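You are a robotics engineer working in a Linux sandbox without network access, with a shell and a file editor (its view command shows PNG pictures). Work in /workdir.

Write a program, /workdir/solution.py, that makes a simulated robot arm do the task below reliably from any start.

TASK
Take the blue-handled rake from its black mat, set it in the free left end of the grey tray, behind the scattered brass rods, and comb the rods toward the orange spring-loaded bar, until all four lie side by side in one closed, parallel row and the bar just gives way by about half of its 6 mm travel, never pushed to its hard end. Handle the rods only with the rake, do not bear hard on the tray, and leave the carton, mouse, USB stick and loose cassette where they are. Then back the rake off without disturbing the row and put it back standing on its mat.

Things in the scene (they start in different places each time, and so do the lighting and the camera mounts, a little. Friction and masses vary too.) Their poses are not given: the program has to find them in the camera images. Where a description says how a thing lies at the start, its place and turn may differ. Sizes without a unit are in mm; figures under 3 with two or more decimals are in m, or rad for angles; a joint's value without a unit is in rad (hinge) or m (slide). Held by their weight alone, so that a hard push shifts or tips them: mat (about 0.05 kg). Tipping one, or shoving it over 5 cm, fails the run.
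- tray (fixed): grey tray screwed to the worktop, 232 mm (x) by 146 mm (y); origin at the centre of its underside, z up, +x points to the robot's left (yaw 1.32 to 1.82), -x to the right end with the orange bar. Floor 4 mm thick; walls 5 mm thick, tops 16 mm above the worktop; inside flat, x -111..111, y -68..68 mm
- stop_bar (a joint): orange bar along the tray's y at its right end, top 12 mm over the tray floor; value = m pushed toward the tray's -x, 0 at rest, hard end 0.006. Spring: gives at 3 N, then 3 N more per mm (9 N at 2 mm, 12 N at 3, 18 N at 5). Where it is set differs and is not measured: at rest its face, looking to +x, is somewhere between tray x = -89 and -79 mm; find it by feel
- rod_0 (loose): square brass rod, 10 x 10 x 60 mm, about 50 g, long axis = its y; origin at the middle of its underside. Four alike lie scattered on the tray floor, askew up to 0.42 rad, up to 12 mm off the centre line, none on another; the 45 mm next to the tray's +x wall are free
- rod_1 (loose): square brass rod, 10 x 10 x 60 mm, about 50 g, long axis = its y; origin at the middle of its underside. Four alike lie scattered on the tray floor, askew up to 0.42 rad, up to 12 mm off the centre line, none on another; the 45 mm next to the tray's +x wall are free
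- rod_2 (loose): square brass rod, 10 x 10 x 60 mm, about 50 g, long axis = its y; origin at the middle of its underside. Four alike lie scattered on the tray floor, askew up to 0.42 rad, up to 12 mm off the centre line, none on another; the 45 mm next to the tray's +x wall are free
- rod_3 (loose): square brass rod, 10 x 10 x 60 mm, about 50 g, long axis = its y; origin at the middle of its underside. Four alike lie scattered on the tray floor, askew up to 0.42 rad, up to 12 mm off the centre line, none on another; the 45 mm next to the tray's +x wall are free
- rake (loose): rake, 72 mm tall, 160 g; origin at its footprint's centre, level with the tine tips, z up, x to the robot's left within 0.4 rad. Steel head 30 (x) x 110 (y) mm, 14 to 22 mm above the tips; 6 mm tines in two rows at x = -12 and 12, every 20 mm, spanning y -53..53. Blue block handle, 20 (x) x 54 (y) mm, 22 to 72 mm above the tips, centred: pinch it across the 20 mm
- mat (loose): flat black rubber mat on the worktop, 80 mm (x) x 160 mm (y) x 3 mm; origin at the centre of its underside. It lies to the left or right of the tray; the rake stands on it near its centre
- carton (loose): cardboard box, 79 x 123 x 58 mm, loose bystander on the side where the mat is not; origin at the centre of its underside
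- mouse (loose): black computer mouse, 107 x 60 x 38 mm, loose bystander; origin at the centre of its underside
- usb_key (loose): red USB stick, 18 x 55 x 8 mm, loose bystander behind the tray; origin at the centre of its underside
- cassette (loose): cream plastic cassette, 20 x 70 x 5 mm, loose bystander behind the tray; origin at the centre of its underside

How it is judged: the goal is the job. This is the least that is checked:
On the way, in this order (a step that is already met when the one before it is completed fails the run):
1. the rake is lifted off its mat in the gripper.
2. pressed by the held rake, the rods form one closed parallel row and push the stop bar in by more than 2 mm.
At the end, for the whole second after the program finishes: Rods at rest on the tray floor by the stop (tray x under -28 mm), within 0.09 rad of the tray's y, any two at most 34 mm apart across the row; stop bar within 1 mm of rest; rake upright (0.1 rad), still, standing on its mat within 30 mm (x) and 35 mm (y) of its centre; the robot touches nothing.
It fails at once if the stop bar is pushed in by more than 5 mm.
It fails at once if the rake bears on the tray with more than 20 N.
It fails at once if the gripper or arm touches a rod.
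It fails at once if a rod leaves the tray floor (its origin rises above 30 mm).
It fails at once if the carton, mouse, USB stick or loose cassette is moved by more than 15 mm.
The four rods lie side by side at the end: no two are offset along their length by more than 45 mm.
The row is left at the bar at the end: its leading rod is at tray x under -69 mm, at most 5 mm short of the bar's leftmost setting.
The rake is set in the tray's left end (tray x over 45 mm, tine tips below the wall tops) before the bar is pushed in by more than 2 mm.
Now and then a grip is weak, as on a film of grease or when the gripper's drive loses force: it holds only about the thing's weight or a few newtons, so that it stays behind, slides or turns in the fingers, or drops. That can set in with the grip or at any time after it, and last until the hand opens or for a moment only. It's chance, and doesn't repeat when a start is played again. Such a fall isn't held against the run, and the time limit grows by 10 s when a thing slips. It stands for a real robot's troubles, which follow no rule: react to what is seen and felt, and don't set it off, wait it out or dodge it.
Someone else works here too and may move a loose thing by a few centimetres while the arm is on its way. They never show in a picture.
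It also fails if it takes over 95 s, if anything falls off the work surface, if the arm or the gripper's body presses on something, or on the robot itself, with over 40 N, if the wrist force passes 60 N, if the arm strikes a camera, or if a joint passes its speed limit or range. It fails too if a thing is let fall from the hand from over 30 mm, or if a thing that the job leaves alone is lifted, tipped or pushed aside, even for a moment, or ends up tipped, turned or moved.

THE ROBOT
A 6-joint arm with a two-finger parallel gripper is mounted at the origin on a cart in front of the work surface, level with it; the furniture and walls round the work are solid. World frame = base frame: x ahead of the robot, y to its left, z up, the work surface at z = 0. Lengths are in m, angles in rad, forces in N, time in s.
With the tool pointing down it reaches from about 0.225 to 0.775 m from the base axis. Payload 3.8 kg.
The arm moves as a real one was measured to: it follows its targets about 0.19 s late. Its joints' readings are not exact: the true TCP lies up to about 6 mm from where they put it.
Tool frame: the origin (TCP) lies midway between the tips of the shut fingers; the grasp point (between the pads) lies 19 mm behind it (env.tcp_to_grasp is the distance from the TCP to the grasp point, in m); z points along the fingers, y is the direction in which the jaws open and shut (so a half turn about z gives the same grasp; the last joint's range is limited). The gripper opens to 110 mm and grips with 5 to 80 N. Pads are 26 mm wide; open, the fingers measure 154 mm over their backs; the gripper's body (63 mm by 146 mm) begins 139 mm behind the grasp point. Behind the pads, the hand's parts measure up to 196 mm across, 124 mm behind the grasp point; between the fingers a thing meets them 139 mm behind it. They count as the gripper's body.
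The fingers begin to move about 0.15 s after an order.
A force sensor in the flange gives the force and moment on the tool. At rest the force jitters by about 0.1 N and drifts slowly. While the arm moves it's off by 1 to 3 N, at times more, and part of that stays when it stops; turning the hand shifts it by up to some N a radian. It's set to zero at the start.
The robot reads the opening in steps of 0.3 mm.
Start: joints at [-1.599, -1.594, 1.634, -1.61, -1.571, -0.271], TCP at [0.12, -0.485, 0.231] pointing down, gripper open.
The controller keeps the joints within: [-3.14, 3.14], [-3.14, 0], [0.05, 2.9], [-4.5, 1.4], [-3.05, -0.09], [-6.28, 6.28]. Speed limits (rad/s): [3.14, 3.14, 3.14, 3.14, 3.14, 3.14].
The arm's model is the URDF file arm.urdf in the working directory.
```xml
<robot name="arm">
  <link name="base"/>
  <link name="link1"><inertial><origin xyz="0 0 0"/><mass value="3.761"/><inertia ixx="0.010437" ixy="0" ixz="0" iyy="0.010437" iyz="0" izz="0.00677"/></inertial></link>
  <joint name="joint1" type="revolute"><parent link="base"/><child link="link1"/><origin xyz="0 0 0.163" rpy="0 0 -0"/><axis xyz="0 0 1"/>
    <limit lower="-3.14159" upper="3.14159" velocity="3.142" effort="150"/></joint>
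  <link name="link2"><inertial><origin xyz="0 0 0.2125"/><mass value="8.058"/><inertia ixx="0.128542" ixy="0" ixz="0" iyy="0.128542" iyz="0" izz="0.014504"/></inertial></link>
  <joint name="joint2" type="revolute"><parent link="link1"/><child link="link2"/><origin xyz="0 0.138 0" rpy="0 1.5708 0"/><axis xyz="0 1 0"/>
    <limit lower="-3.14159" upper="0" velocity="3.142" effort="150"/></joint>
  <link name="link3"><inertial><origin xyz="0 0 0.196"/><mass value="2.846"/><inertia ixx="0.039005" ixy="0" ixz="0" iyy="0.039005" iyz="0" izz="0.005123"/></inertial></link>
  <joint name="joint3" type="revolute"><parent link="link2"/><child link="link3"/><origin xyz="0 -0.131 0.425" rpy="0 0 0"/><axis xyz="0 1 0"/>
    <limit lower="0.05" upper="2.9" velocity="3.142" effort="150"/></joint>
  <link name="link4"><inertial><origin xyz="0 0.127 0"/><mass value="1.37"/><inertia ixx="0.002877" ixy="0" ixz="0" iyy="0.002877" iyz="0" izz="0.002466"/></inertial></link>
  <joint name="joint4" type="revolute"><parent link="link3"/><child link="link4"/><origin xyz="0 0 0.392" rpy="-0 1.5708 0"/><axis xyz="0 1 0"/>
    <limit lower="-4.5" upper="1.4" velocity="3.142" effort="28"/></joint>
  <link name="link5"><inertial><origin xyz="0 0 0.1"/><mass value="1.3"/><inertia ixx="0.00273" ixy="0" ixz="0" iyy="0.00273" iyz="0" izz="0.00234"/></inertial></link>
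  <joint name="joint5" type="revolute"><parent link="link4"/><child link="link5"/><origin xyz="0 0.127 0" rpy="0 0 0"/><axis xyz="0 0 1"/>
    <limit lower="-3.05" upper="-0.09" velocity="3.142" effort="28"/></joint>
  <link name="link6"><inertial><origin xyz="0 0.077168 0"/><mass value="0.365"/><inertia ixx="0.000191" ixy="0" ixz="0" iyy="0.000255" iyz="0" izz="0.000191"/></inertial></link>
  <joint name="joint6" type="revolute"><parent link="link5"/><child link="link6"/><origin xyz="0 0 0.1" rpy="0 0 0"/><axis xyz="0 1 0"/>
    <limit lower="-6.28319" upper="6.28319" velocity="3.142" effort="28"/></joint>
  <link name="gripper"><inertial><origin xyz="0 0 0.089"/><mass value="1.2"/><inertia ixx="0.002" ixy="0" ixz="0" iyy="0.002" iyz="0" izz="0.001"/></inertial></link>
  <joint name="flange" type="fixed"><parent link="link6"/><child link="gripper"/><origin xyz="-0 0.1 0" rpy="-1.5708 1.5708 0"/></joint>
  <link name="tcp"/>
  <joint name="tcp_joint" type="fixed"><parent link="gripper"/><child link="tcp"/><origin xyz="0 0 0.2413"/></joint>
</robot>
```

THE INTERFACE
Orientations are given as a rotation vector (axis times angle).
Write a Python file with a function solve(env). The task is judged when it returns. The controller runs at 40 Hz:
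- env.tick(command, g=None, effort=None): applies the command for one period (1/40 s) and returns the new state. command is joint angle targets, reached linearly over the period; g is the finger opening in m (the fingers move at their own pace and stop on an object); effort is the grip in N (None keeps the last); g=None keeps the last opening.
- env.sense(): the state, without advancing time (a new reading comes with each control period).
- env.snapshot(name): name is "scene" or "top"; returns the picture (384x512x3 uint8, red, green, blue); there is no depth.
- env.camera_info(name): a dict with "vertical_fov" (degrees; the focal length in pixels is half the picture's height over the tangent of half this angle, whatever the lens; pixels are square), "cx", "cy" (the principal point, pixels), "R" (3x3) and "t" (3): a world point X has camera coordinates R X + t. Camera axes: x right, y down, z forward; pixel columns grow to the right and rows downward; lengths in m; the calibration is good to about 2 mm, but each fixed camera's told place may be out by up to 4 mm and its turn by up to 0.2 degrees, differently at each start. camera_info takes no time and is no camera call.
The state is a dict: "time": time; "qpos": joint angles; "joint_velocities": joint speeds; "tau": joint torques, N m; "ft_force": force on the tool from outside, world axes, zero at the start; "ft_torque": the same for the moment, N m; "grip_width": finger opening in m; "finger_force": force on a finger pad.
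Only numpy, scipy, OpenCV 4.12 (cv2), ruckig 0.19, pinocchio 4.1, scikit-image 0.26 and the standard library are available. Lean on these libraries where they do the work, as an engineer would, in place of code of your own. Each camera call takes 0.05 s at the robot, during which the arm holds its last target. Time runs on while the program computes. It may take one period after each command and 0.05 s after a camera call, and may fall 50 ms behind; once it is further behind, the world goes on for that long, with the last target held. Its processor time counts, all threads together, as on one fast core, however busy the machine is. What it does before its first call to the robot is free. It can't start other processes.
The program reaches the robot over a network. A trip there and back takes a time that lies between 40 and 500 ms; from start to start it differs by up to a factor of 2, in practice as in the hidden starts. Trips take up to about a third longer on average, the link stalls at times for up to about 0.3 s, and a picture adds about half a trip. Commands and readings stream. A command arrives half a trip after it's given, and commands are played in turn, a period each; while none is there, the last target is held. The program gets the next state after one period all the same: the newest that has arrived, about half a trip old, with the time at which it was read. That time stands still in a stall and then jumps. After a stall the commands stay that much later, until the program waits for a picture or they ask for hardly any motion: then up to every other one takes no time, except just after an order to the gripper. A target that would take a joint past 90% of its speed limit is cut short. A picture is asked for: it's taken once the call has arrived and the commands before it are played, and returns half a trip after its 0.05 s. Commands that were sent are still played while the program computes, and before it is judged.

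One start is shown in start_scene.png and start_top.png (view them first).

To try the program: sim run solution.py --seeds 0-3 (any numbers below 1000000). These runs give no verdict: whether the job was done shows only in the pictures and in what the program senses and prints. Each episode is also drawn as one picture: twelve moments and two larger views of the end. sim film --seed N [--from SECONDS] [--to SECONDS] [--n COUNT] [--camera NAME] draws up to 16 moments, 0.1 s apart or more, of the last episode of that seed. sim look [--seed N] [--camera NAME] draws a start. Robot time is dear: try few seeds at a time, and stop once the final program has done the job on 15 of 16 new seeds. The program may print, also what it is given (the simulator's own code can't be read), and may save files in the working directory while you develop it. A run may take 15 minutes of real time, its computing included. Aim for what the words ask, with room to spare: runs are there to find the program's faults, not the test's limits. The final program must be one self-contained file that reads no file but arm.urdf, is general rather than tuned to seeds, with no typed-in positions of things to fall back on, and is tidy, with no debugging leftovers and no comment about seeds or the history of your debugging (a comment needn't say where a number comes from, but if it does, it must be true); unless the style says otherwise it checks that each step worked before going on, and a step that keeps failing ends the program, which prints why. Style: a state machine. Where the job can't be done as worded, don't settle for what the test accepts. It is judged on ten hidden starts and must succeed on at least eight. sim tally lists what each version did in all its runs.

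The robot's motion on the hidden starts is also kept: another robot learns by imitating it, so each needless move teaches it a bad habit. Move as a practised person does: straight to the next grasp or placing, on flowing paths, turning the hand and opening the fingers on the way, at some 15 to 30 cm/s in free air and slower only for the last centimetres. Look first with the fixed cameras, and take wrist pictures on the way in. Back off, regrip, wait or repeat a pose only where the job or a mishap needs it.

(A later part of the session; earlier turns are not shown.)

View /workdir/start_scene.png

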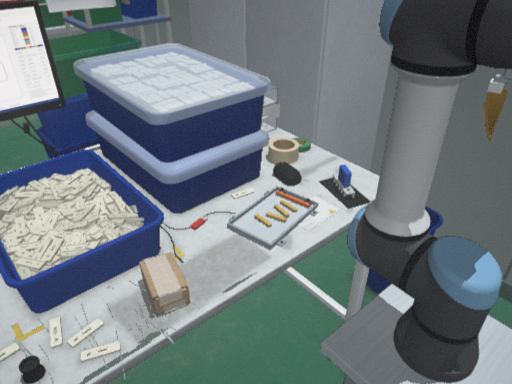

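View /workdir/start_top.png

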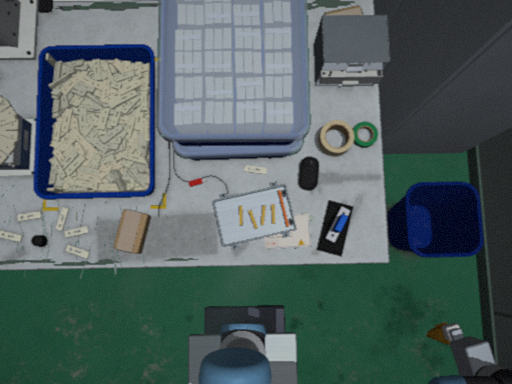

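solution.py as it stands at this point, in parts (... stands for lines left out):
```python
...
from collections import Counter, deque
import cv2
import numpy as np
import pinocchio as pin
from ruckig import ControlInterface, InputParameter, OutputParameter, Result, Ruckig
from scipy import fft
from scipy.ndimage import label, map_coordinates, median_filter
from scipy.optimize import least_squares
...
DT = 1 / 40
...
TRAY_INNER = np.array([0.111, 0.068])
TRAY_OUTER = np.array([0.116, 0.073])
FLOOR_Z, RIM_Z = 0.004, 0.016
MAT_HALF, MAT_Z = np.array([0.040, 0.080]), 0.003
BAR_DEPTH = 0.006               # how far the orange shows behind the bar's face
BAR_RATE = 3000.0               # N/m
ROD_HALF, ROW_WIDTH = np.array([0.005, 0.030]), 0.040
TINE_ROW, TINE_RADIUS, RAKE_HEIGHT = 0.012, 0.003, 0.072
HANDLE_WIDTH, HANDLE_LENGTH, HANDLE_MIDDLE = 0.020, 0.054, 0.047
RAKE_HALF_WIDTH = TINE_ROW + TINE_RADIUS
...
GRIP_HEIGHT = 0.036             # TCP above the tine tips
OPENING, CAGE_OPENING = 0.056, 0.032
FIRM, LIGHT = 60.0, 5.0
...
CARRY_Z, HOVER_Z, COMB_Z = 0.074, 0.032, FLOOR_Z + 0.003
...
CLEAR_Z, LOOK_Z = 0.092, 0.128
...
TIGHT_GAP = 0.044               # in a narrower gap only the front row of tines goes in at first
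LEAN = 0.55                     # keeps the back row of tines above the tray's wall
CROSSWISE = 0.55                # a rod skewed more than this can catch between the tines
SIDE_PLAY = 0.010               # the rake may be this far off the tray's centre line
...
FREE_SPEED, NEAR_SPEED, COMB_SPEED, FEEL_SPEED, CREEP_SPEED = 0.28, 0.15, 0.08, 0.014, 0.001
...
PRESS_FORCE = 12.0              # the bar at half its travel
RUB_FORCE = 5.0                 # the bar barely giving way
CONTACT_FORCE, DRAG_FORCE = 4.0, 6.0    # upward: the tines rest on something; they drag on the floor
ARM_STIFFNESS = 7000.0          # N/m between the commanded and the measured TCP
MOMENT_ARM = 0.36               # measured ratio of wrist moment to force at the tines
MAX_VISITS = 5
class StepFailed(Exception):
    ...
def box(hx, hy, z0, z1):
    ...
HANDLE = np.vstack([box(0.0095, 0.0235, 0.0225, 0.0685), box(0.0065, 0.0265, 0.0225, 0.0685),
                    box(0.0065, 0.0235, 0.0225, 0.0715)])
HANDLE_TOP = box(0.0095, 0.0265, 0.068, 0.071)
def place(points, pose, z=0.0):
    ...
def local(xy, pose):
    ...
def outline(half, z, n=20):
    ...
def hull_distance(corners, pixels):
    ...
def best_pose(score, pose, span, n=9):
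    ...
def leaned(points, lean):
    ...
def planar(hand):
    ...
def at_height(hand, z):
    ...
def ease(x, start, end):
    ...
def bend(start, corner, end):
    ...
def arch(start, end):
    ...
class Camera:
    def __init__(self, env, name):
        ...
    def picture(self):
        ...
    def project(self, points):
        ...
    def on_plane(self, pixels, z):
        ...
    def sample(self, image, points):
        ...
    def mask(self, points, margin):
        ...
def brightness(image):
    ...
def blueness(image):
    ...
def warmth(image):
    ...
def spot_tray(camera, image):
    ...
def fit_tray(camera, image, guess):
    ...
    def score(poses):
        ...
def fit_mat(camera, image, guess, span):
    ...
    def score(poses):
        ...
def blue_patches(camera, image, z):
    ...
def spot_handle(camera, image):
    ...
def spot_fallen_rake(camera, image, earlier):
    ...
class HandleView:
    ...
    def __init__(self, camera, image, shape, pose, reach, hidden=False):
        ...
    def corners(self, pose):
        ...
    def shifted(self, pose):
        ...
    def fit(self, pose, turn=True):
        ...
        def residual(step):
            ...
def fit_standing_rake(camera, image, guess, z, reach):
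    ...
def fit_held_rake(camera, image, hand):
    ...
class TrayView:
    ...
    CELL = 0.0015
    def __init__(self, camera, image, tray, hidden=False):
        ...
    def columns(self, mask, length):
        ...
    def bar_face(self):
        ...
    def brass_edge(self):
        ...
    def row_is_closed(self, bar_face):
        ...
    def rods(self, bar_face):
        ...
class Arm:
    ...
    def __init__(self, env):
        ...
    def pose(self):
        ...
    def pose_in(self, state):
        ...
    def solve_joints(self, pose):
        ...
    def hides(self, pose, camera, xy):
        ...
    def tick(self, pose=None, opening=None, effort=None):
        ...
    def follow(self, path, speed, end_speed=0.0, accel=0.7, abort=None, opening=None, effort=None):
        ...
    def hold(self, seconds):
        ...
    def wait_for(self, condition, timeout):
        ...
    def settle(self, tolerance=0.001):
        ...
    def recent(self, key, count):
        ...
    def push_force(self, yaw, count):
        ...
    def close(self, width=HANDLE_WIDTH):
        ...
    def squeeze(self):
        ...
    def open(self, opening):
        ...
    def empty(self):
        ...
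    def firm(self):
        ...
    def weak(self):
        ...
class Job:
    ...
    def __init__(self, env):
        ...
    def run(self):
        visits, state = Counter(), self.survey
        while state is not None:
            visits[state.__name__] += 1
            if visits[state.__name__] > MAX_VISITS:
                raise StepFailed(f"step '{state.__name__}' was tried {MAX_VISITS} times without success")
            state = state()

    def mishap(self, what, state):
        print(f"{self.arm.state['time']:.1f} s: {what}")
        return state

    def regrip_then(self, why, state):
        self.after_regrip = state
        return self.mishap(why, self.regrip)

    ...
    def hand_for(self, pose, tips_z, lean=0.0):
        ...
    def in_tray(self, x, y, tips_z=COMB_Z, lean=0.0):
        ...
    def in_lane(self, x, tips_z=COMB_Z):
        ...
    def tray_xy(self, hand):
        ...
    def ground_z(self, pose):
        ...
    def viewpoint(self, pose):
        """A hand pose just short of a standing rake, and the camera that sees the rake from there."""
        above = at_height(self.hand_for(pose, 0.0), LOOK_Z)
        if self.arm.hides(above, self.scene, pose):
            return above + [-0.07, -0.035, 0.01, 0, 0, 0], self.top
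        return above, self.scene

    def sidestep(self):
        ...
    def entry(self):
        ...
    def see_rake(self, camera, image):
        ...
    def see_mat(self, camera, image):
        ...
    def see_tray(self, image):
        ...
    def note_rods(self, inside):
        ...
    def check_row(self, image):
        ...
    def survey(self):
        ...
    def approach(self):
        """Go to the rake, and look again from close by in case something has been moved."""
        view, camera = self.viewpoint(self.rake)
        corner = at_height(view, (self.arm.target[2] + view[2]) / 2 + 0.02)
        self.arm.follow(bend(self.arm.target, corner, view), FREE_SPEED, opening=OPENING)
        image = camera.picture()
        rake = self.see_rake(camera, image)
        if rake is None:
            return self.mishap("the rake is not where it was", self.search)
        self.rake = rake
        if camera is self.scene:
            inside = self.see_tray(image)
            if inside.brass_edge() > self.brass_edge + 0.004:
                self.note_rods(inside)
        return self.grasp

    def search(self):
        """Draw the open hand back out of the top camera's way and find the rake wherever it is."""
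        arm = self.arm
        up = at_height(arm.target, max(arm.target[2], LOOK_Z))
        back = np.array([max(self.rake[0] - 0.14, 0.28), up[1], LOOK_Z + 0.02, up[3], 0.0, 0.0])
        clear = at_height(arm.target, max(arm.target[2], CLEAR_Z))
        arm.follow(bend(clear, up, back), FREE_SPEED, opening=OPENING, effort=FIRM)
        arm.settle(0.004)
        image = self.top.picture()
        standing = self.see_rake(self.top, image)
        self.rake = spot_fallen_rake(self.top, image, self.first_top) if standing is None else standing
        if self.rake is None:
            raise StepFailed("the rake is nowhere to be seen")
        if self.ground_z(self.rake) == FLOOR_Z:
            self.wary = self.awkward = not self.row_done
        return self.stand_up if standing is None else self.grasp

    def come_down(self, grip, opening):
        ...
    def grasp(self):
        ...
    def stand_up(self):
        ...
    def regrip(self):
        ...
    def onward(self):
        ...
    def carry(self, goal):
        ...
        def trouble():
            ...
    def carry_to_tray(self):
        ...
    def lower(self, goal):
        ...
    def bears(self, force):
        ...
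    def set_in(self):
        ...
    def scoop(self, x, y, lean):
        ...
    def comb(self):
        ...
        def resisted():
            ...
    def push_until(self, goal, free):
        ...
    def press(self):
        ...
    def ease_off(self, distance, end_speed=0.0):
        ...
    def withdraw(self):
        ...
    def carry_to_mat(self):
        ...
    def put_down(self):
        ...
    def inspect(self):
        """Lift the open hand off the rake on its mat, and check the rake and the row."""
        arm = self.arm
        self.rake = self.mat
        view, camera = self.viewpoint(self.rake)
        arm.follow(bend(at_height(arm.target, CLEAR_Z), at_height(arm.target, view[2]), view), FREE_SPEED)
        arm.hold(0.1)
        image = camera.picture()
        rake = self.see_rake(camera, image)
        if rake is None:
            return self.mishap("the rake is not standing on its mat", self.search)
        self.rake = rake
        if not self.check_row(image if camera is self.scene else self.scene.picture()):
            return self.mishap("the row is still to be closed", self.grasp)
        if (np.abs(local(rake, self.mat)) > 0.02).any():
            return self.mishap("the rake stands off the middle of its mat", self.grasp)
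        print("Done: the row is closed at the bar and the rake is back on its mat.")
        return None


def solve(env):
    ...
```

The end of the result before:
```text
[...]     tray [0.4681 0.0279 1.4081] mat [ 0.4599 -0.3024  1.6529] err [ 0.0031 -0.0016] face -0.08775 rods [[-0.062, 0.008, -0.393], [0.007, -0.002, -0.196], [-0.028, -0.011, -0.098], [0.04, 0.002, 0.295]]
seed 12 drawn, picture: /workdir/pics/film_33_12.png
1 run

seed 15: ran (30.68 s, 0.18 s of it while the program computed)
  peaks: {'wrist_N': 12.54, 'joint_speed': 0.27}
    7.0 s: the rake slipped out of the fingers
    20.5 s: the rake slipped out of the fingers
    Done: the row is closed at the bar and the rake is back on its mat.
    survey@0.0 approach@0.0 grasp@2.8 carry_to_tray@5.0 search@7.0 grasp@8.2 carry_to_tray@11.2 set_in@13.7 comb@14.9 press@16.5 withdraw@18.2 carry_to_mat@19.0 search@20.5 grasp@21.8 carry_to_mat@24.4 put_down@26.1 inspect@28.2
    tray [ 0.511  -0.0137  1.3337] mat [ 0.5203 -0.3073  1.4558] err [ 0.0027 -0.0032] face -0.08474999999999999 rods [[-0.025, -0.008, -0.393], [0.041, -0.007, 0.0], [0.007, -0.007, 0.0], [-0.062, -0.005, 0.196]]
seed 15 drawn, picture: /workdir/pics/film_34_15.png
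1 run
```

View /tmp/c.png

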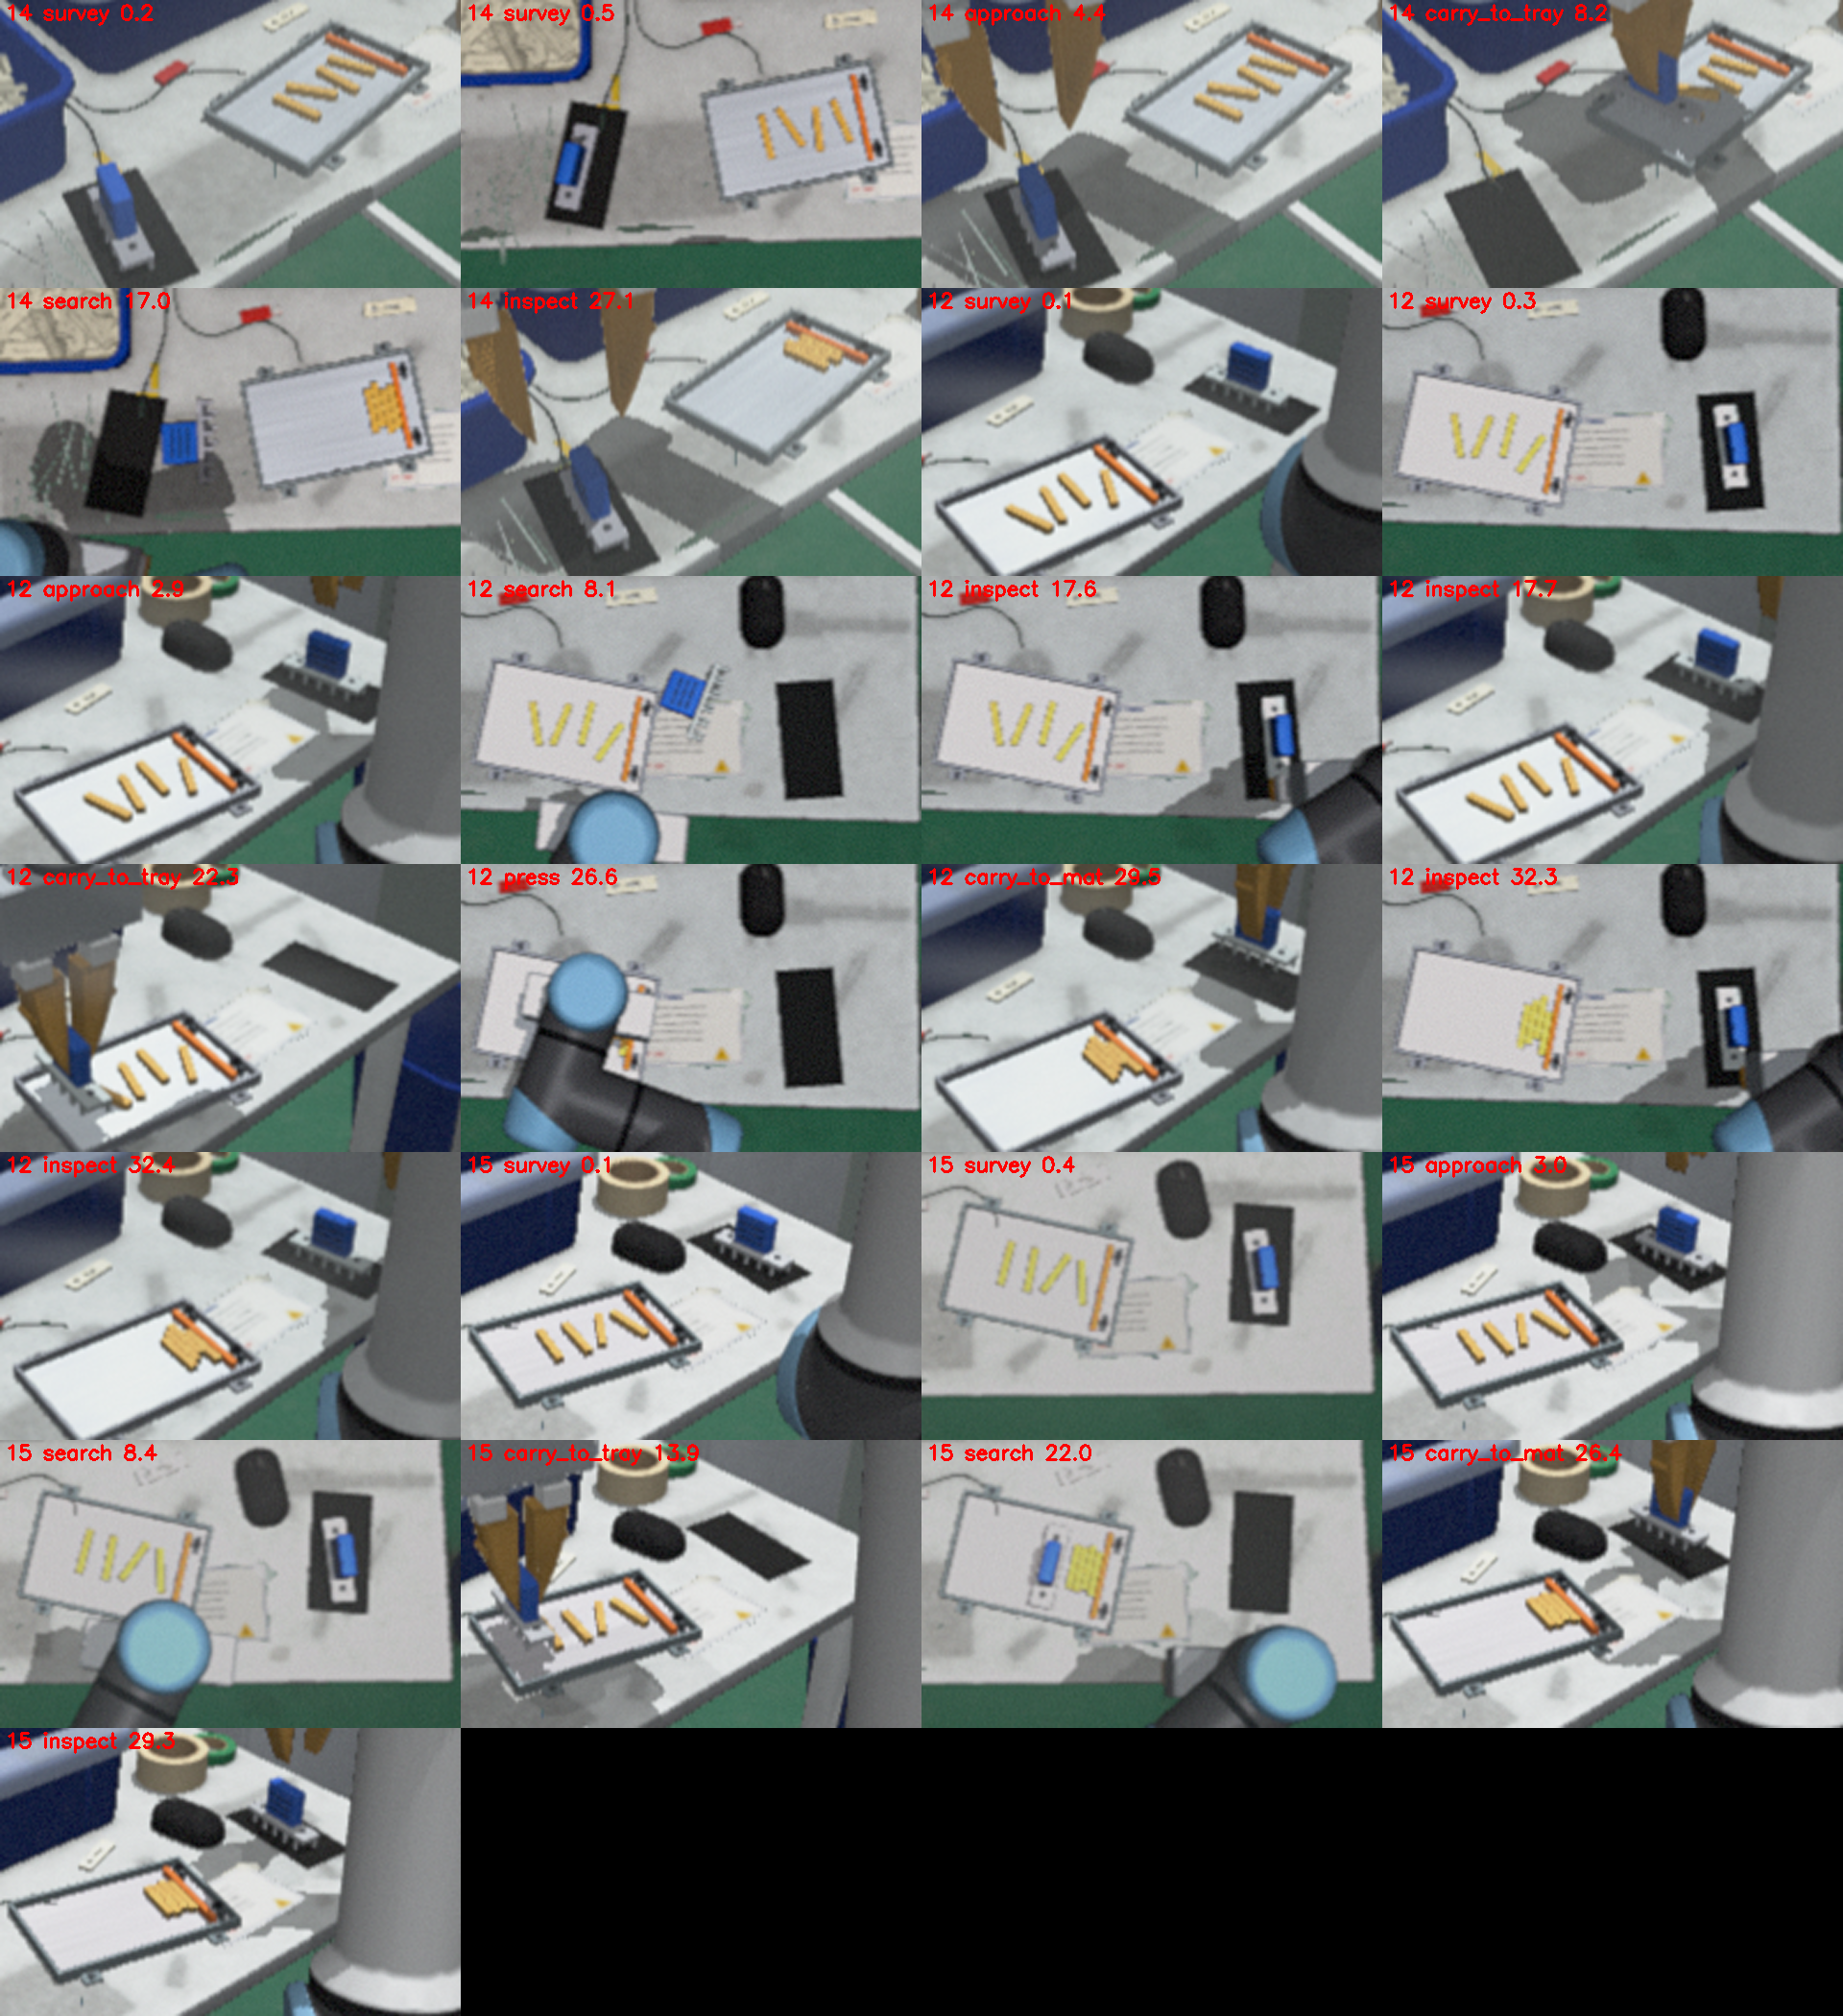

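```bash
cd /workdir; python3 - <<'E'
exec(open('edit.py').read())
rep("[-0.07, -0.035, 0.01, 0, 0, 0]","[-0.08, -0.04, 0.01, 0, 0, 0]")
rep("""        arm.hold(0.1)
        image = camera.picture()
        rake = self.see_rake(camera, image)
""","""        arm.settle(0.008)
        image = camera.picture()
        self.see_mat(camera, image)
        rake = self.see_rake(camera, image)
""")
rep("""        self.rake = rake
        if camera is self.scene:
""","""        if np.linalg.norm((rake - self.rake)[:2]) > 0.01:
            self.report("the rake has been moved")
            self.see_mat(camera, image)
        self.rake = rake
        if camera is self.scene:
""")
rep("""    def mishap(self, what, state):
        print(f"{self.arm.state['time']:.1f} s: {what}")
""","""    def report(self, what):
        print(f"{self.arm.state['time']:.1f} s: {what}")

    def mishap(self, what, state):
        self.report(what)
""")
rep("""        standing = self.see_rake(self.top, image)
""","""        self.see_mat(self.top, image)
        standing = self.see_rake(self.top, image)
""")
save()
E
cat solution.py; awk 'length>118' solution.py
```

```text
"""Comb four brass rods into a row against a spring-loaded bar, and put the rake back.

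The cameras find the tray, the mat and the rake; the wrist sensor finds the bar. The job is a state
machine (class Job): each state checks its own outcome and names the state that follows.

A planar pose is (x, y, yaw). A hand pose is (x, y, z, yaw, lean, pitch) of the TCP: the jaws close
along the yaw direction, lean tips the hand from the vertical toward the opposite direction, and
pitch tips it about the jaws' axis. Lengths are in m, angles in rad, forces in N.
"""
from collections import Counter, deque

import cv2
import numpy as np
import pinocchio as pin
from ruckig import ControlInterface, InputParameter, OutputParameter, Result, Ruckig
from scipy import fft
from scipy.ndimage import label, map_coordinates, median_filter
from scipy.optimize import least_squares

cv2.setNumThreads(1)
DT = 1 / 40

# Sizes of the things.
TRAY_INNER = np.array([0.111, 0.068])
TRAY_OUTER = np.array([0.116, 0.073])
FLOOR_Z, RIM_Z = 0.004, 0.016
MAT_HALF, MAT_Z = np.array([0.040, 0.080]), 0.003
BAR_DEPTH = 0.006               # how far the orange shows behind the bar's face
BAR_RATE = 3000.0               # N/m
ROD_HALF, ROW_WIDTH = np.array([0.005, 0.030]), 0.040
TINE_ROW, TINE_RADIUS, RAKE_HEIGHT = 0.012, 0.003, 0.072
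HANDLE_WIDTH, HANDLE_LENGTH, HANDLE_MIDDLE = 0.020, 0.054, 0.047
RAKE_HALF_WIDTH = TINE_ROW + TINE_RADIUS

# Grip. The light grip carries the rake but lets it slide before it can bear hard on anything.
GRIP_HEIGHT = 0.036             # TCP above the tine tips
OPENING, CAGE_OPENING = 0.056, 0.032
FIRM, LIGHT = 60.0, 5.0

# Heights of the tine tips.
CARRY_Z, HOVER_Z, COMB_Z = 0.074, 0.032, FLOOR_Z + 0.003

# Heights of the TCP: above a standing rake, and far enough above it to leave it in view.
CLEAR_Z, LOOK_Z = 0.092, 0.128

# Getting behind a badly placed rod.
TIGHT_GAP = 0.044               # in a narrower gap only the front row of tines goes in at first
LEAN = 0.55                     # keeps the back row of tines above the tray's wall
CROSSWISE = 0.55                # a rod skewed more than this can catch between the tines
SIDE_PLAY = 0.010               # the rake may be this far off the tray's centre line

# Speeds.
FREE_SPEED, NEAR_SPEED, COMB_SPEED, FEEL_SPEED, CREEP_SPEED = 0.28, 0.15, 0.08, 0.014, 0.001

# Pressing.
PRESS_FORCE = 12.0              # the bar at half its travel
RUB_FORCE = 5.0                 # the bar barely giving way
CONTACT_FORCE, DRAG_FORCE = 4.0, 6.0    # upward: the tines rest on something; they drag on the floor
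ARM_STIFFNESS = 7000.0          # N/m between the commanded and the measured TCP
MOMENT_ARM = 0.36               # measured ratio of wrist moment to force at the tines

MAX_VISITS = 5


class StepFailed(Exception):
    """A step cannot be completed; the message says why."""


# ---------------------------------------------------------------------------------------- geometry

def box(hx, hy, z0, z1):
    return np.array([[x, y, z] for x in (-hx, hx) for y in (-hy, hy) for z in (z0, z1)])


# The handle as the cameras see it, with rounded edges; from above only its lit top shows as blue.
HANDLE = np.vstack([box(0.0095, 0.0235, 0.0225, 0.0685), box(0.0065, 0.0265, 0.0225, 0.0685),
                    box(0.0065, 0.0235, 0.0225, 0.0715)])
HANDLE_TOP = box(0.0095, 0.0265, 0.068, 0.071)


def place(points, pose, z=0.0):
    """World coordinates of points given in the frame of a planar pose (or of an array of poses)."""
    x, y, yaw = np.moveaxis(np.asarray(pose, float)[..., None], -2, 0)
    px, py, pz = np.atleast_2d(points).T
    c, s = np.cos(yaw), np.sin(yaw)
    return np.stack([x + c * px - s * py, y + s * px + c * py, pz + z + 0 * x], -1)


def local(xy, pose):
    """A world position in the frame of a planar pose."""
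    c, s = np.cos(pose[2]), np.sin(pose[2])
    return np.array([[c, s], [-s, c]]) @ (np.asarray(xy)[:2] - pose[:2])


def outline(half, z, n=20):
    """Points along a rectangle's sides, and their outward normals."""
    along = np.linspace(-0.9, 0.9, n)
    normals = np.repeat([[1.0, 0, 0], [-1, 0, 0], [0, 1, 0], [0, -1, 0]], n, axis=0)
    tangents = normals[:, [1, 0, 2]] * np.tile(along, 4)[:, None]
    return (normals + tangents) * [*half, 0] + [0, 0, z], normals


def hull_distance(corners, pixels):
    """Distance of pixels from the convex hull of corners, negative inside."""
    hull = corners[cv2.convexHull(corners.astype(np.float32), returnPoints=False)[:, 0]]
    edges = np.roll(hull, -1, 0) - hull
    normals = edges[:, ::-1] * [1, -1] / np.linalg.norm(edges, axis=1)[:, None]
    return (pixels @ normals.T - (hull * normals).sum(1)).max(-1)


def best_pose(score, pose, span, n=9):
    """Coarse-to-fine grid search for the planar pose with the highest score."""
    pose, span = np.array(pose, float), np.array(span, float)
    for size in (n, 5, 5, 5, 5):
        grid = np.stack(np.meshgrid(*[np.linspace(-1, 1, size)] * 3), -1).reshape(-1, 3)
        poses = pose + grid * span
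        values = score(poses)
        pose, span = poses[values.argmax()], span * 2 / (size - 1)
    return pose, values.max()


def leaned(points, lean):
    """Points of the rake or the hand after leaning it about its origin."""
    c, s = np.cos(lean), np.sin(lean)
    return np.asarray(points) @ np.array([[c, 0, s], [0, 1, 0], [-s, 0, c]])


def planar(hand):
    return hand[[0, 1, 3]]


def at_height(hand, z):
    return np.r_[hand[:2], z, hand[3:]]


def ease(x, start, end):
    """Goes smoothly from 0 to 1 as x goes from start to end."""
    u = np.clip((x - start) / (end - start), 0, 1)
    return u * u * (3 - 2 * u)


def bend(start, corner, end):
    """A smooth turn from start to end that cuts the corner."""
    u = np.linspace(0, 1, 40)[:, None]
    return (1 - u) ** 2 * start + 2 * u * (1 - u) * corner + u ** 2 * end


def arch(start, end):
    """Carrying path. It rises straight until the fingers would be clear of a rake left behind."""
    top, clear = CARRY_Z + GRIP_HEIGHT, RAKE_HEIGHT + 2 * FLOOR_Z
    up, down = at_height(start, top), at_height(end, top)
    run = (down - up) * min(0.5, 0.07 / max(np.linalg.norm((down - up)[:2]), 1e-6))
    rise = bend(at_height(start, max(start[2], clear)), up, up + run)
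    return np.vstack([start, rise, bend(down - run, down, end)])


# ------------------------------------------------------------------------------------------ vision

class Camera:
    def __init__(self, env, name):
        info = env.camera_info(name)
        self.env, self.name = env, name
        self.R = np.array(info["R"])
        self.eye = -self.R.T @ np.array(info["t"])
        self.focal = 192 / np.tan(np.radians(info["vertical_fov"]) / 2)
        self.centre = np.array([info["cx"], info["cy"]])
        self.handle = HANDLE_TOP if name == "top" else HANDLE
        self.other_blue = np.zeros((384, 512), bool)
        self.mat_shade = None

    def picture(self):
        return np.ascontiguousarray(self.env.snapshot(self.name))

    def project(self, points):
        p = (points - self.eye) @ self.R.T
        return self.focal * p[..., :2] / p[..., 2:] + self.centre

    def on_plane(self, pixels, z):
        uv = (np.asarray(pixels, float) - self.centre) / self.focal
        rays = np.concatenate([uv, np.ones_like(uv[..., :1])], -1) @ self.R
        return self.eye + rays * (z - self.eye[2]) / rays[..., 2:]

    def sample(self, image, points):
        uv = self.project(points)
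        return map_coordinates(image, [uv[..., 1], uv[..., 0]], order=1, mode="nearest")

    def mask(self, points, margin):
        """The pixels covered by the convex hull of points, widened by margin pixels."""
        hull = cv2.convexHull(np.round(self.project(points)).astype(np.int32))
        mask = cv2.fillConvexPoly(np.zeros((384, 512), np.uint8), hull, 1)
        return cv2.dilate(mask, np.ones((2 * margin + 1,) * 2, np.uint8)) > 0


def brightness(image):
    return cv2.GaussianBlur(cv2.cvtColor(image, cv2.COLOR_RGB2GRAY).astype(np.float32), (0, 0), 0.7)


def blueness(image):
    r, g, b = cv2.split(image.astype(np.float32))
    return cv2.GaussianBlur(b - np.maximum(r, g), (0, 0), 0.5)


def warmth(image):
    return cv2.GaussianBlur(image[..., 0].astype(np.float32) - image[..., 2], (0, 0), 0.5)


def spot_tray(camera, image):
    """Rough tray pose, from matching its rim against the thin dark lines in a plan view."""
    cell, half = 0.004, 35
    lines = cv2.morphologyEx(brightness(image), cv2.MORPH_BLACKHAT, np.ones((7, 7), np.uint8))
    grid = np.stack(np.meshgrid(np.arange(0.15, 0.85, cell), np.arange(-0.55, 0.55, cell),
                                [RIM_Z / 2], indexing="ij"), -1)[:, :, 0]
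    plan = camera.sample(cv2.GaussianBlur(np.sqrt(lines), (0, 0), 1.0), grid)
    rim, _ = outline((TRAY_INNER + TRAY_OUTER) / 2, 0.0, 60)
    matches = []
    for yaw in np.arange(1.28, 1.87, 0.04):
        template = np.zeros((2 * half + 1,) * 2, np.float32)
        template[tuple(np.round(place(rim, [0, 0, yaw])[:, :2] / cell).astype(int).T + half)] = 1
        match = cv2.matchTemplate(plan, cv2.GaussianBlur(template, (0, 0), 1.0), cv2.TM_CCOEFF_NORMED)
        i, j = np.unravel_index(match.argmax(), match.shape)
        matches.append((match[i, j], *grid[i + half, j + half, :2], yaw))
    quality, *pose = max(matches)
    return np.array(pose) if quality > 0.3 else None


def fit_tray(camera, image, guess):
    """Tray pose from the foot and the crest of those dark wall faces that look toward the camera."""
    outer, normals = outline(TRAY_OUTER, 0.0)
    inner, _ = outline(TRAY_INNER, FLOOR_Z)
    facing = (normals * ([*local(camera.eye, guess), 0] - outer)).sum(1, keepdims=True) > 0
    foot, outward = np.where(facing, outer, inner), np.where(facing, normals, -normals)
    edges = np.vstack([foot, foot * [1, 1, 0] + [0, 0, RIM_Z]])
    step = 0.002 * np.vstack([outward, -outward])
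    grey = brightness(image)

    def score(poses):
        beside, wall = (camera.sample(grey, place(edges + s, poses)) for s in (step, -step))
        return np.tanh((beside - wall) / 60).mean(-1)

    return best_pose(score, guess, [0.008, 0.008, 0.04])[0]


def fit_mat(camera, image, guess, span):
    """Mat pose from its outline, or None if too little of that shows."""
    edges, normals = outline(MAT_HALF, MAT_Z / 2, 10)
    grey = brightness(image)
    if camera.mat_shade is None:
        camera.mat_shade = np.percentile(camera.sample(grey, place(0.8 * edges, guess)), 30)
    lit = cv2.GaussianBlur(np.clip((grey - camera.mat_shade - 10) / 90, 0, 1), (0, 0), 0.7)

    def score(poses):
        outside, inside = (camera.sample(lit, place(edges + s * normals, poses)) for s in (0.004, -0.004))
        return np.maximum(outside - inside, 0).mean(-1)

    pose, quality = best_pose(score, guess, span, 13)
    return pose if quality > 0.3 else None


def blue_patches(camera, image, z):
    """The small blue patches in a picture from above, each as its points on the plane at height z."""
    count, labels, stats, _ = cv2.connectedComponentsWithStats((blueness(image) > 45).astype(np.uint8))
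    return [camera.on_plane(np.argwhere(labels == patch)[:, ::-1], z)[:, :2]
            for patch in range(1, count) if 60 < stats[patch, cv2.CC_STAT_AREA] < 500]


def spot_handle(camera, image):
    """Rough pose of the standing rake, from the blue patch that has the size of its handle's top."""
    found = []
    for xy in blue_patches(camera, image, RAKE_HEIGHT):
        spread, axes = np.linalg.eigh(np.cov(xy.T))
        width, length = np.sqrt(12 * spread)
        if 0.012 < width < 0.036 and 0.042 < length < 0.068:
            error = abs(width - HANDLE_WIDTH) + abs(length - HANDLE_LENGTH)
            found.append((error, *xy.mean(0), np.arctan2(axes[1, 0], axes[0, 0]) % np.pi))
    return np.array(min(found)[1:]) if found else None


def spot_fallen_rake(camera, image, earlier):
    """Planar pose of a lying rake's handle, with x pointing from the head to the handle's top, or None.

    The handle's side is nearly square; the head is on the side where fine detail is new since earlier.
    """
    z = RAKE_HALF_WIDTH + HANDLE_WIDTH / 2
    detail = [cv2.GaussianBlur(np.abs(cv2.Laplacian(brightness(i), -1)), (0, 0), 1.5) for i in (image, earlier)]
    head_ends = [[x, side * y, z] for side in (-1, 1) for x in (-0.028, -0.034, -0.040) for y in (0.036, 0.043, 0.050)]
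    found = []
    for xy in blue_patches(camera, image, z):
        _, size, angle = cv2.minAreaRect(np.float32(xy))
        if 0.038 < min(size) and max(size) < 0.066 and len(xy) > 0.7 * np.prod(size) * (camera.focal / camera.eye[2]) ** 2:
            for turn in range(4):
                pose = [*xy.mean(0), np.radians(angle + 90 * turn)]
                new = camera.sample(detail[0] - detail[1], place(head_ends, pose))
                found.append((new.reshape(2, -1).mean(1).min(), *pose))
    return np.array(max(found)[1:]) if found else None


class HandleView:
    """The blue in a picture around an expected rake pose, for fitting the handle's silhouette."""

    def __init__(self, camera, image, shape, pose, reach, hidden=False):
        self.camera, self.shape = camera, shape
        blue = blueness(image)
        if camera.name == "top":
            seen = (blue / np.clip(cv2.dilate(blue, np.ones((5, 5))), 55, None) - 0.2) / 0.7
        else:
            # The edge lies halfway between the handle's blue and whatever colour is beside it.
            high = np.minimum(cv2.dilate(blue, np.ones((5, 5))), 60)
            low = np.minimum(cv2.erode(blue, np.ones((5, 5))), 0)
            seen = np.where(high > 22, ((blue - low) / np.maximum(high - low, 1) - 0.15) / 0.7, 0)
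        self.window = camera.mask(place(np.vstack([shape + c for c in box(reach, reach, 0, 0)]), pose), 3)
        usable = self.window & ~camera.other_blue & ~np.asarray(hidden)
        self.evidence = np.where(usable, np.clip(seen, 0, 1) - 0.5, 0).astype(np.float32)

    def corners(self, pose):
        return self.camera.project(place(self.shape, pose))

    def shifted(self, pose):
        """The pose, moved in the plane so that the silhouette covers the most blue."""
        corners = self.corners(pose)
        middle = np.round(corners.mean(0))
        half = int(np.abs(corners - middle).max()) + 1
        offsets = np.mgrid[-half:half + 1, -half:half + 1][::-1].transpose(1, 2, 0)
        template = (hull_distance(corners, middle + offsets) < 0).astype(np.float32)
        x, y, w, h = cv2.boundingRect(self.window.astype(np.uint8))
        cover = cv2.filter2D(self.evidence[y:y + h, x:x + w], -1, template, borderType=cv2.BORDER_CONSTANT)
        peak = np.array(cv2.minMaxLoc(cover)[3]) + [x, y]
        there, here = self.camera.on_plane([peak, middle], self.shape[:, 2].mean())
        return pose + [*(there - here)[:2], 0]

    def fit(self, pose, turn=True):
        """The best planar pose, and the share of the silhouette that disagrees with it."""
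        pose = self.shifted(pose)
< truncated lines 333-695 >
...~self.scene.mask(place(HANDLE, self.rake, MAT_Z), 3)
        inside = TrayView(self.scene, scene, self.tray)
        self.bar_face = inside.bar_face()
        self.note_rods(inside)
        return self.approach

    def approach(self):
        """Go to the rake, and look again from close by in case something has been moved."""
        view, camera = self.viewpoint(self.rake)
        corner = at_height(view, (self.arm.target[2] + view[2]) / 2 + 0.02)
        self.arm.follow(bend(self.arm.target, corner, view), FREE_SPEED, opening=OPENING)
        image = camera.picture()
        rake = self.see_rake(camera, image)
        if rake is None:
            return self.mishap("the rake is not where it was", self.search)
        if np.linalg.norm((rake - self.rake)[:2]) > 0.01:
            self.report("the rake has been moved")
            self.see_mat(camera, image)
        self.rake = rake
        if camera is self.scene:
            inside = self.see_tray(image)
            if inside.brass_edge() > self.brass_edge + 0.004:
                self.note_rods(inside)
        return self.grasp

    def search(self):
        """Draw the open hand back out of the top camera's way and find the rake wherever it is."""
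        arm = self.arm
        up = at_height(arm.target, max(arm.target[2], LOOK_Z))
        back = np.array([max(self.rake[0] - 0.14, 0.28), up[1], LOOK_Z + 0.02, up[3], 0.0, 0.0])
        clear = at_height(arm.target, max(arm.target[2], CLEAR_Z))
        arm.follow(bend(clear, up, back), FREE_SPEED, opening=OPENING, effort=FIRM)
        arm.settle(0.004)
        image = self.top.picture()
        self.see_mat(self.top, image)
        standing = self.see_rake(self.top, image)
        self.rake = spot_fallen_rake(self.top, image, self.first_top) if standing is None else standing
        if self.rake is None:
            raise StepFailed("the rake is nowhere to be seen")
        if self.ground_z(self.rake) == FLOOR_Z:
            self.wary = self.awkward = not self.row_done
        return self.stand_up if standing is None else self.grasp

    def come_down(self, grip, opening):
        """Move over a gripping pose and straight down to it."""
        arm = self.arm
        path = [*bend(arm.target, at_height(grip, arm.target[2]), at_height(grip, CLEAR_Z)), grip]
        far = np.linalg.norm((grip - arm.target)[:2]) > 0.05
        arm.follow(path, FREE_SPEED if far else NEAR_SPEED, accel=0.5, opening=opening)

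    def grasp(self):
        """Take the standing rake by its handle; a little higher up if it may be standing on rods."""
        arm = self.arm
        self.slipped = self.wary and self.ground_z(self.rake) == FLOOR_Z
        self.come_down(self.hand_for(self.rake, self.ground_z(self.rake) + 0.006 * self.slipped), OPENING)
        if arm.close():
            return self.onward()
        if arm.empty():
            return self.mishap("the fingers closed on nothing", self.search)
        return self.regrip_then("the grip is not firm", self.onward())

    def stand_up(self):
        """Take the lying rake by the ends of its handle, turn it upright and stand it on its mat."""
        arm, inset = self.arm, 0.004
        yaw = (self.rake[2] + np.pi) % np.pi - np.pi / 2
        pitch = np.pi / 4 * np.sign(np.sin(self.rake[2] - yaw))
        ground = self.ground_z(self.rake)
        height = RAKE_HALF_WIDTH + (ground + 0.006 if ground == FLOOR_Z else ground)
        tcp = place([-inset, 0, height], self.rake)[0] - [*self.hand_error, 0]
        self.come_down(np.r_[tcp, yaw, 0.0, pitch], HANDLE_LENGTH + 0.028)
        if not arm.close(HANDLE_LENGTH):
            return self.mishap("the lying rake was not gripped", self.search)
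        upright = np.r_[self.mat[:2] - self.hand_error, MAT_Z + HANDLE_MIDDLE - inset,
                        self.mat[2] - np.pi / 2, 0.0, -pitch]
        arm.follow(arch(arm.target, upright + [0, 0, 0.025, 0, 0, 0]), FREE_SPEED, abort=arm.empty)
        arm.settle(0.004)
        self.lower(upright)
        if arm.empty():
            return self.mishap("the rake slipped out of the fingers", self.search)
        arm.open(HANDLE_LENGTH + 0.022)
        return self.inspect

    def regrip(self):
        """Stand the rake between the fingers on what is just below it, and grip it afresh."""
        arm = self.arm
        arm.speed = 0.0
        standing = at_height(arm.target, self.ground_z(arm.target) + GRIP_HEIGHT)
        if arm.target[2] - standing[2] > 0.005:
            self.lower(standing)
        arm.open(CAGE_OPENING)
        arm.follow(standing, COMB_SPEED)
        self.slipped = False
        if arm.close():
            return self.after_regrip
        return self.mishap("the grip is not firm", self.search if arm.empty() else self.regrip)

    def onward(self):
        return self.carry_to_mat if self.row_done else self.carry_to_tray

    def carry(self, goal):
        """Carry the rake to a hand pose. Returns None on arrival, or else the state that must follow."""
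        arm = self.arm

        def trouble():
            return arm.empty() or (arm.weak() and arm.target[2] < GRIP_HEIGHT + 0.015)

        arrived = arm.follow(arch(arm.target, goal), FREE_SPEED, abort=trouble)
        self.rake = planar(arm.pose)
        if not arrived:
            arm.settle()
        if arm.empty():
            return self.mishap("the rake slipped out of the fingers", self.search)
        return None if arrived else self.regrip_then("the grip went weak", self.onward())

    def carry_to_tray(self):
        """Bring the rake over the tray's free end, and see where it really hangs."""
        arm = self.arm
        x, y, lean = self.entry()
        if recovery := self.carry(self.in_tray(x, y, HOVER_Z, lean)):
            return recovery
        arm.settle(0.004)
        seen = fit_held_rake(self.scene, self.scene.picture(), arm.target)
        if seen is None:
            self.slipped = True
            return self.set_in
        # A rake that has slid down appears nearer the camera, which shows as a shift along the handle.
        hand = planar(arm.target)
        offset, sight = local(seen, hand), local(self.scene.eye, hand)
        self.slipped |= arm.faltered or abs(offset[1]) > 0.009
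        if self.slipped:
            offset -= sight * offset[1] / sight[1]
        self.hand_error = place([*np.clip(offset, -0.012, 0.012), 0], [0, 0, hand[2]])[0, :2]
        return self.set_in

    def lower(self, goal):
        """Lower the rake in a light grip. Returns how far above the goal it came to bear, or None."""
        arm = self.arm
        arm.tick()
        self.hanging_force = np.median(arm.recent("ft_force", 4)[:, 2])
        start, above = arm.state["time"], at_height(goal, arm.target[2])
        if not arm.empty():
            arm.follow([*bend(arm.target, above, (above + goal) / 2), goal], COMB_SPEED, accel=0.3,
                       abort=arm.empty, effort=LIGHT)
            arm.settle()
        if not self.bears(CONTACT_FORCE):
            return None
        first = next(state for state in arm.history
                     if state["time"] >= start and state["ft_force"][2] > self.hanging_force + CONTACT_FORCE)
        return arm.pose_in(first)[2] - goal[2]

    def bears(self, force):
        """Whether something pushes the rake up by more than force."""
        return self.arm.recent("ft_force", 3)[:, 2].min() > self.hanging_force + force

    def set_in(self):
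        """Lower the tines to just above the tray floor, behind the rods."""
        arm = self.arm
        x, y, lean = self.entry()
        contact = self.lower(self.in_tray(x, y, COMB_Z, lean))
        if arm.empty():
            return self.mishap("the rake slipped out of the fingers", self.search)
        if contact is not None and contact > 0.005 and not self.slipped:
            self.slipped = self.wary = self.awkward = True
            arm.follow(at_height(arm.target, arm.target[2] + 0.004), COMB_SPEED)
            arm.squeeze()
            return self.mishap("the tines came down on something", self.carry_to_tray)
        self.lane = np.clip(-y, -0.7 * SIDE_PLAY, 0.7 * SIDE_PLAY)
        if lean or y:
            self.scoop(x, y, lean)
        if self.slipped or self.bears(CONTACT_FORCE):
            return self.regrip_then("the rake has shifted in the fingers", self.comb)
        arm.tick(effort=FIRM)
        return self.comb

    def scoop(self, x, y, lean):
        """Nudge a badly placed rod on: step sideways as its end is met, and straighten up clear of the wall."""
        meet = min(x, self.brass_edge + RAKE_HALF_WIDTH)
        turned, level_from = meet - 0.002 - 2 * abs(y), min(x, 0.092)
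        xs = np.linspace(x, min(turned, level_from - 0.030) if lean else turned, 60)
        ys = y * (1 - 2 * np.clip((meet - xs) / (meet - turned), 0, 1))
        leans = lean * (1 - ease(xs, level_from, level_from - 0.030))
        path = [self.in_tray(*xy, COMB_Z, tilt) for *xy, tilt in zip(xs, ys, leans)]
        self.arm.follow(path, NEAR_SPEED, 0.0 if self.slipped else 0.03, accel=0.2)

    def comb(self):
        """Sweep the rods up to just short of where they can first bear on the bar."""
        arm, yaw = self.arm, self.tray[2]
        x, y = self.tray_xy(arm.target)
        margin = 0.005 + 2 * (ROD_HALF[1] - ROD_HALF[0]) * self.awkward
        near = min(self.bar_face + ROW_WIDTH + RAKE_HALF_WIDTH + margin, x - 0.004)
        free = np.median(arm.push_force(yaw, 4))

        def resisted():
            return arm.push_force(yaw, 3).min() - free > 5.0 or self.bears(DRAG_FORCE)

        if arm.follow([self.in_tray(x - 0.002, y), self.in_lane(near)], COMB_SPEED, FEEL_SPEED,
                      accel=0.25, abort=resisted):
            return self.press
        arm.follow(self.in_lane(self.tray_xy(arm.pose)[0] + 0.008), COMB_SPEED, accel=1.5)
        arm.settle()
        arm.hold(0.5)
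        self.awkward = True
        return self.mishap("the rake met resistance early", self.press)

    def push_until(self, goal, free):
        """Push along the lane until the force is goal above free. Returns None, or the state that must follow.

        The target never leads the measured position by more than the spring and the arm take up at
        the pressing force, so late readings slow the push down but cannot make it overshoot.
        """
        arm = self.arm
        limit = self.bar_face + ROW_WIDTH + RAKE_HALF_WIDTH - 0.016
        x, read_at = self.tray_xy(arm.target)[0], None
        arm.speed = 0.0
        while (force := arm.push_force(self.tray[2], 2).mean() - free) < goal - 0.4:
            if arm.faltered or arm.weak() or self.bears(DRAG_FORCE):
                self.ease_off(0.012)
                return self.regrip_then("the grip gave way", self.comb)
            if x < limit:
                self.slipped = True
                return self.mishap("the bar was not felt where it should be", self.withdraw)
            allowed = self.tray_xy(arm.pose)[0] - (PRESS_FORCE - force) / BAR_RATE - PRESS_FORCE / ARM_STIFFNESS
            if arm.state["time"] != read_at:
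                allowed = min(allowed, x - CREEP_SPEED * DT)
            x, read_at = np.clip(allowed, x - FEEL_SPEED * DT, x), arm.state["time"]
            arm.tick(self.in_lane(x))
        return None

    def press(self):
        """Feel for the bar, close the row against it and push it in to half its travel."""
        arm = self.arm
        free = np.median(arm.push_force(self.tray[2], 20))
        if self.awkward:
            # Rubbing sideways under a light load frees rods that friction has locked askew.
            if recovery := self.push_until(RUB_FORCE, free):
                return recovery
            x = self.tray_xy(arm.pose)[0] - RUB_FORCE / ARM_STIFFNESS
            arm.follow([self.in_lane(x), self.in_tray(x, self.lane - np.copysign(0.007, self.lane))], 0.025)
            arm.follow(self.in_lane(x), 0.025)
        if recovery := self.push_until(PRESS_FORCE, free):
            return recovery
        self.row_done = True
        if arm.hides(self.hand_for(self.mat, HOVER_Z), self.scene, self.mat):
            self.see_mat(self.top, self.top.picture())
        else:
            arm.hold(0.15)
        return self.withdraw

    def ease_off(self, distance, end_speed=0.0):
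        """Let the bar back slowly, so that it does not fling the rods."""
        self.arm.follow(self.in_lane(self.tray_xy(self.arm.target)[0] + distance), 0.02, end_speed, accel=0.2)

    def withdraw(self):
        """Back the rake off the row and curve up out of the tray."""
        self.ease_off(0.008, 0.02)
        x = self.tray_xy(self.arm.target)[0] + 0.010
        turn = bend(self.arm.target, self.in_lane(x), self.in_lane(x, COMB_Z + 0.012))
        self.arm.follow(turn, COMB_SPEED, COMB_SPEED, accel=0.4)
        return self.carry_to_mat

    def carry_to_mat(self):
        """Bring the rake over its mat, and from there check both the row and the mat."""
        if recovery := self.carry(self.hand_for(self.mat, HOVER_Z)):
            return recovery
        image = self.scene.picture()
        if not self.arm.hides(self.arm.target, self.scene, self.mat):
            self.see_mat(self.scene, image)
        return self.put_down if self.check_row(image) else self.mishap("the row is not closed", self.carry_to_tray)

    def put_down(self):
        """Stand the rake on its mat and let go."""
        self.lower(self.hand_for(self.mat, MAT_Z))
        if self.arm.empty():
            return self.mishap("the rake slipped out of the fingers", self.search)
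        self.arm.open(OPENING - 0.01)
        return self.inspect

    def inspect(self):
        """Lift the open hand off the rake on its mat, and check the rake and the row."""
        arm = self.arm
        self.rake = self.mat
        view, camera = self.viewpoint(self.rake)
        arm.follow(bend(at_height(arm.target, CLEAR_Z), at_height(arm.target, view[2]), view), FREE_SPEED)
        arm.settle(0.008)
        image = camera.picture()
        self.see_mat(camera, image)
        rake = self.see_rake(camera, image)
        if rake is None:
            return self.mishap("the rake is not standing on its mat", self.search)
        self.rake = rake
        if not self.check_row(image if camera is self.scene else self.scene.picture()):
            return self.mishap("the row is still to be closed", self.grasp)
        if (np.abs(local(rake, self.mat)) > 0.02).any():
            return self.mishap("the rake stands off the middle of its mat", self.grasp)
        print("Done: the row is closed at the bar and the rake is back on its mat.")
        return None


def solve(env):
    try:
        Job(env).run()
    except StepFailed as reason:
        print(f"Stopped: {reason}.")
    head_ends = [[x, side * y, z] for side in (-1, 1) for x in (-0.028, -0.034, -0.040) for y in (0.036, 0.043, 0.050)]
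        if 0.038 < min(size) and max(size) < 0.066 and len(xy) > 0.7 * np.prod(size) * (camera.focal / camera.eye[2]) ** 2:
```

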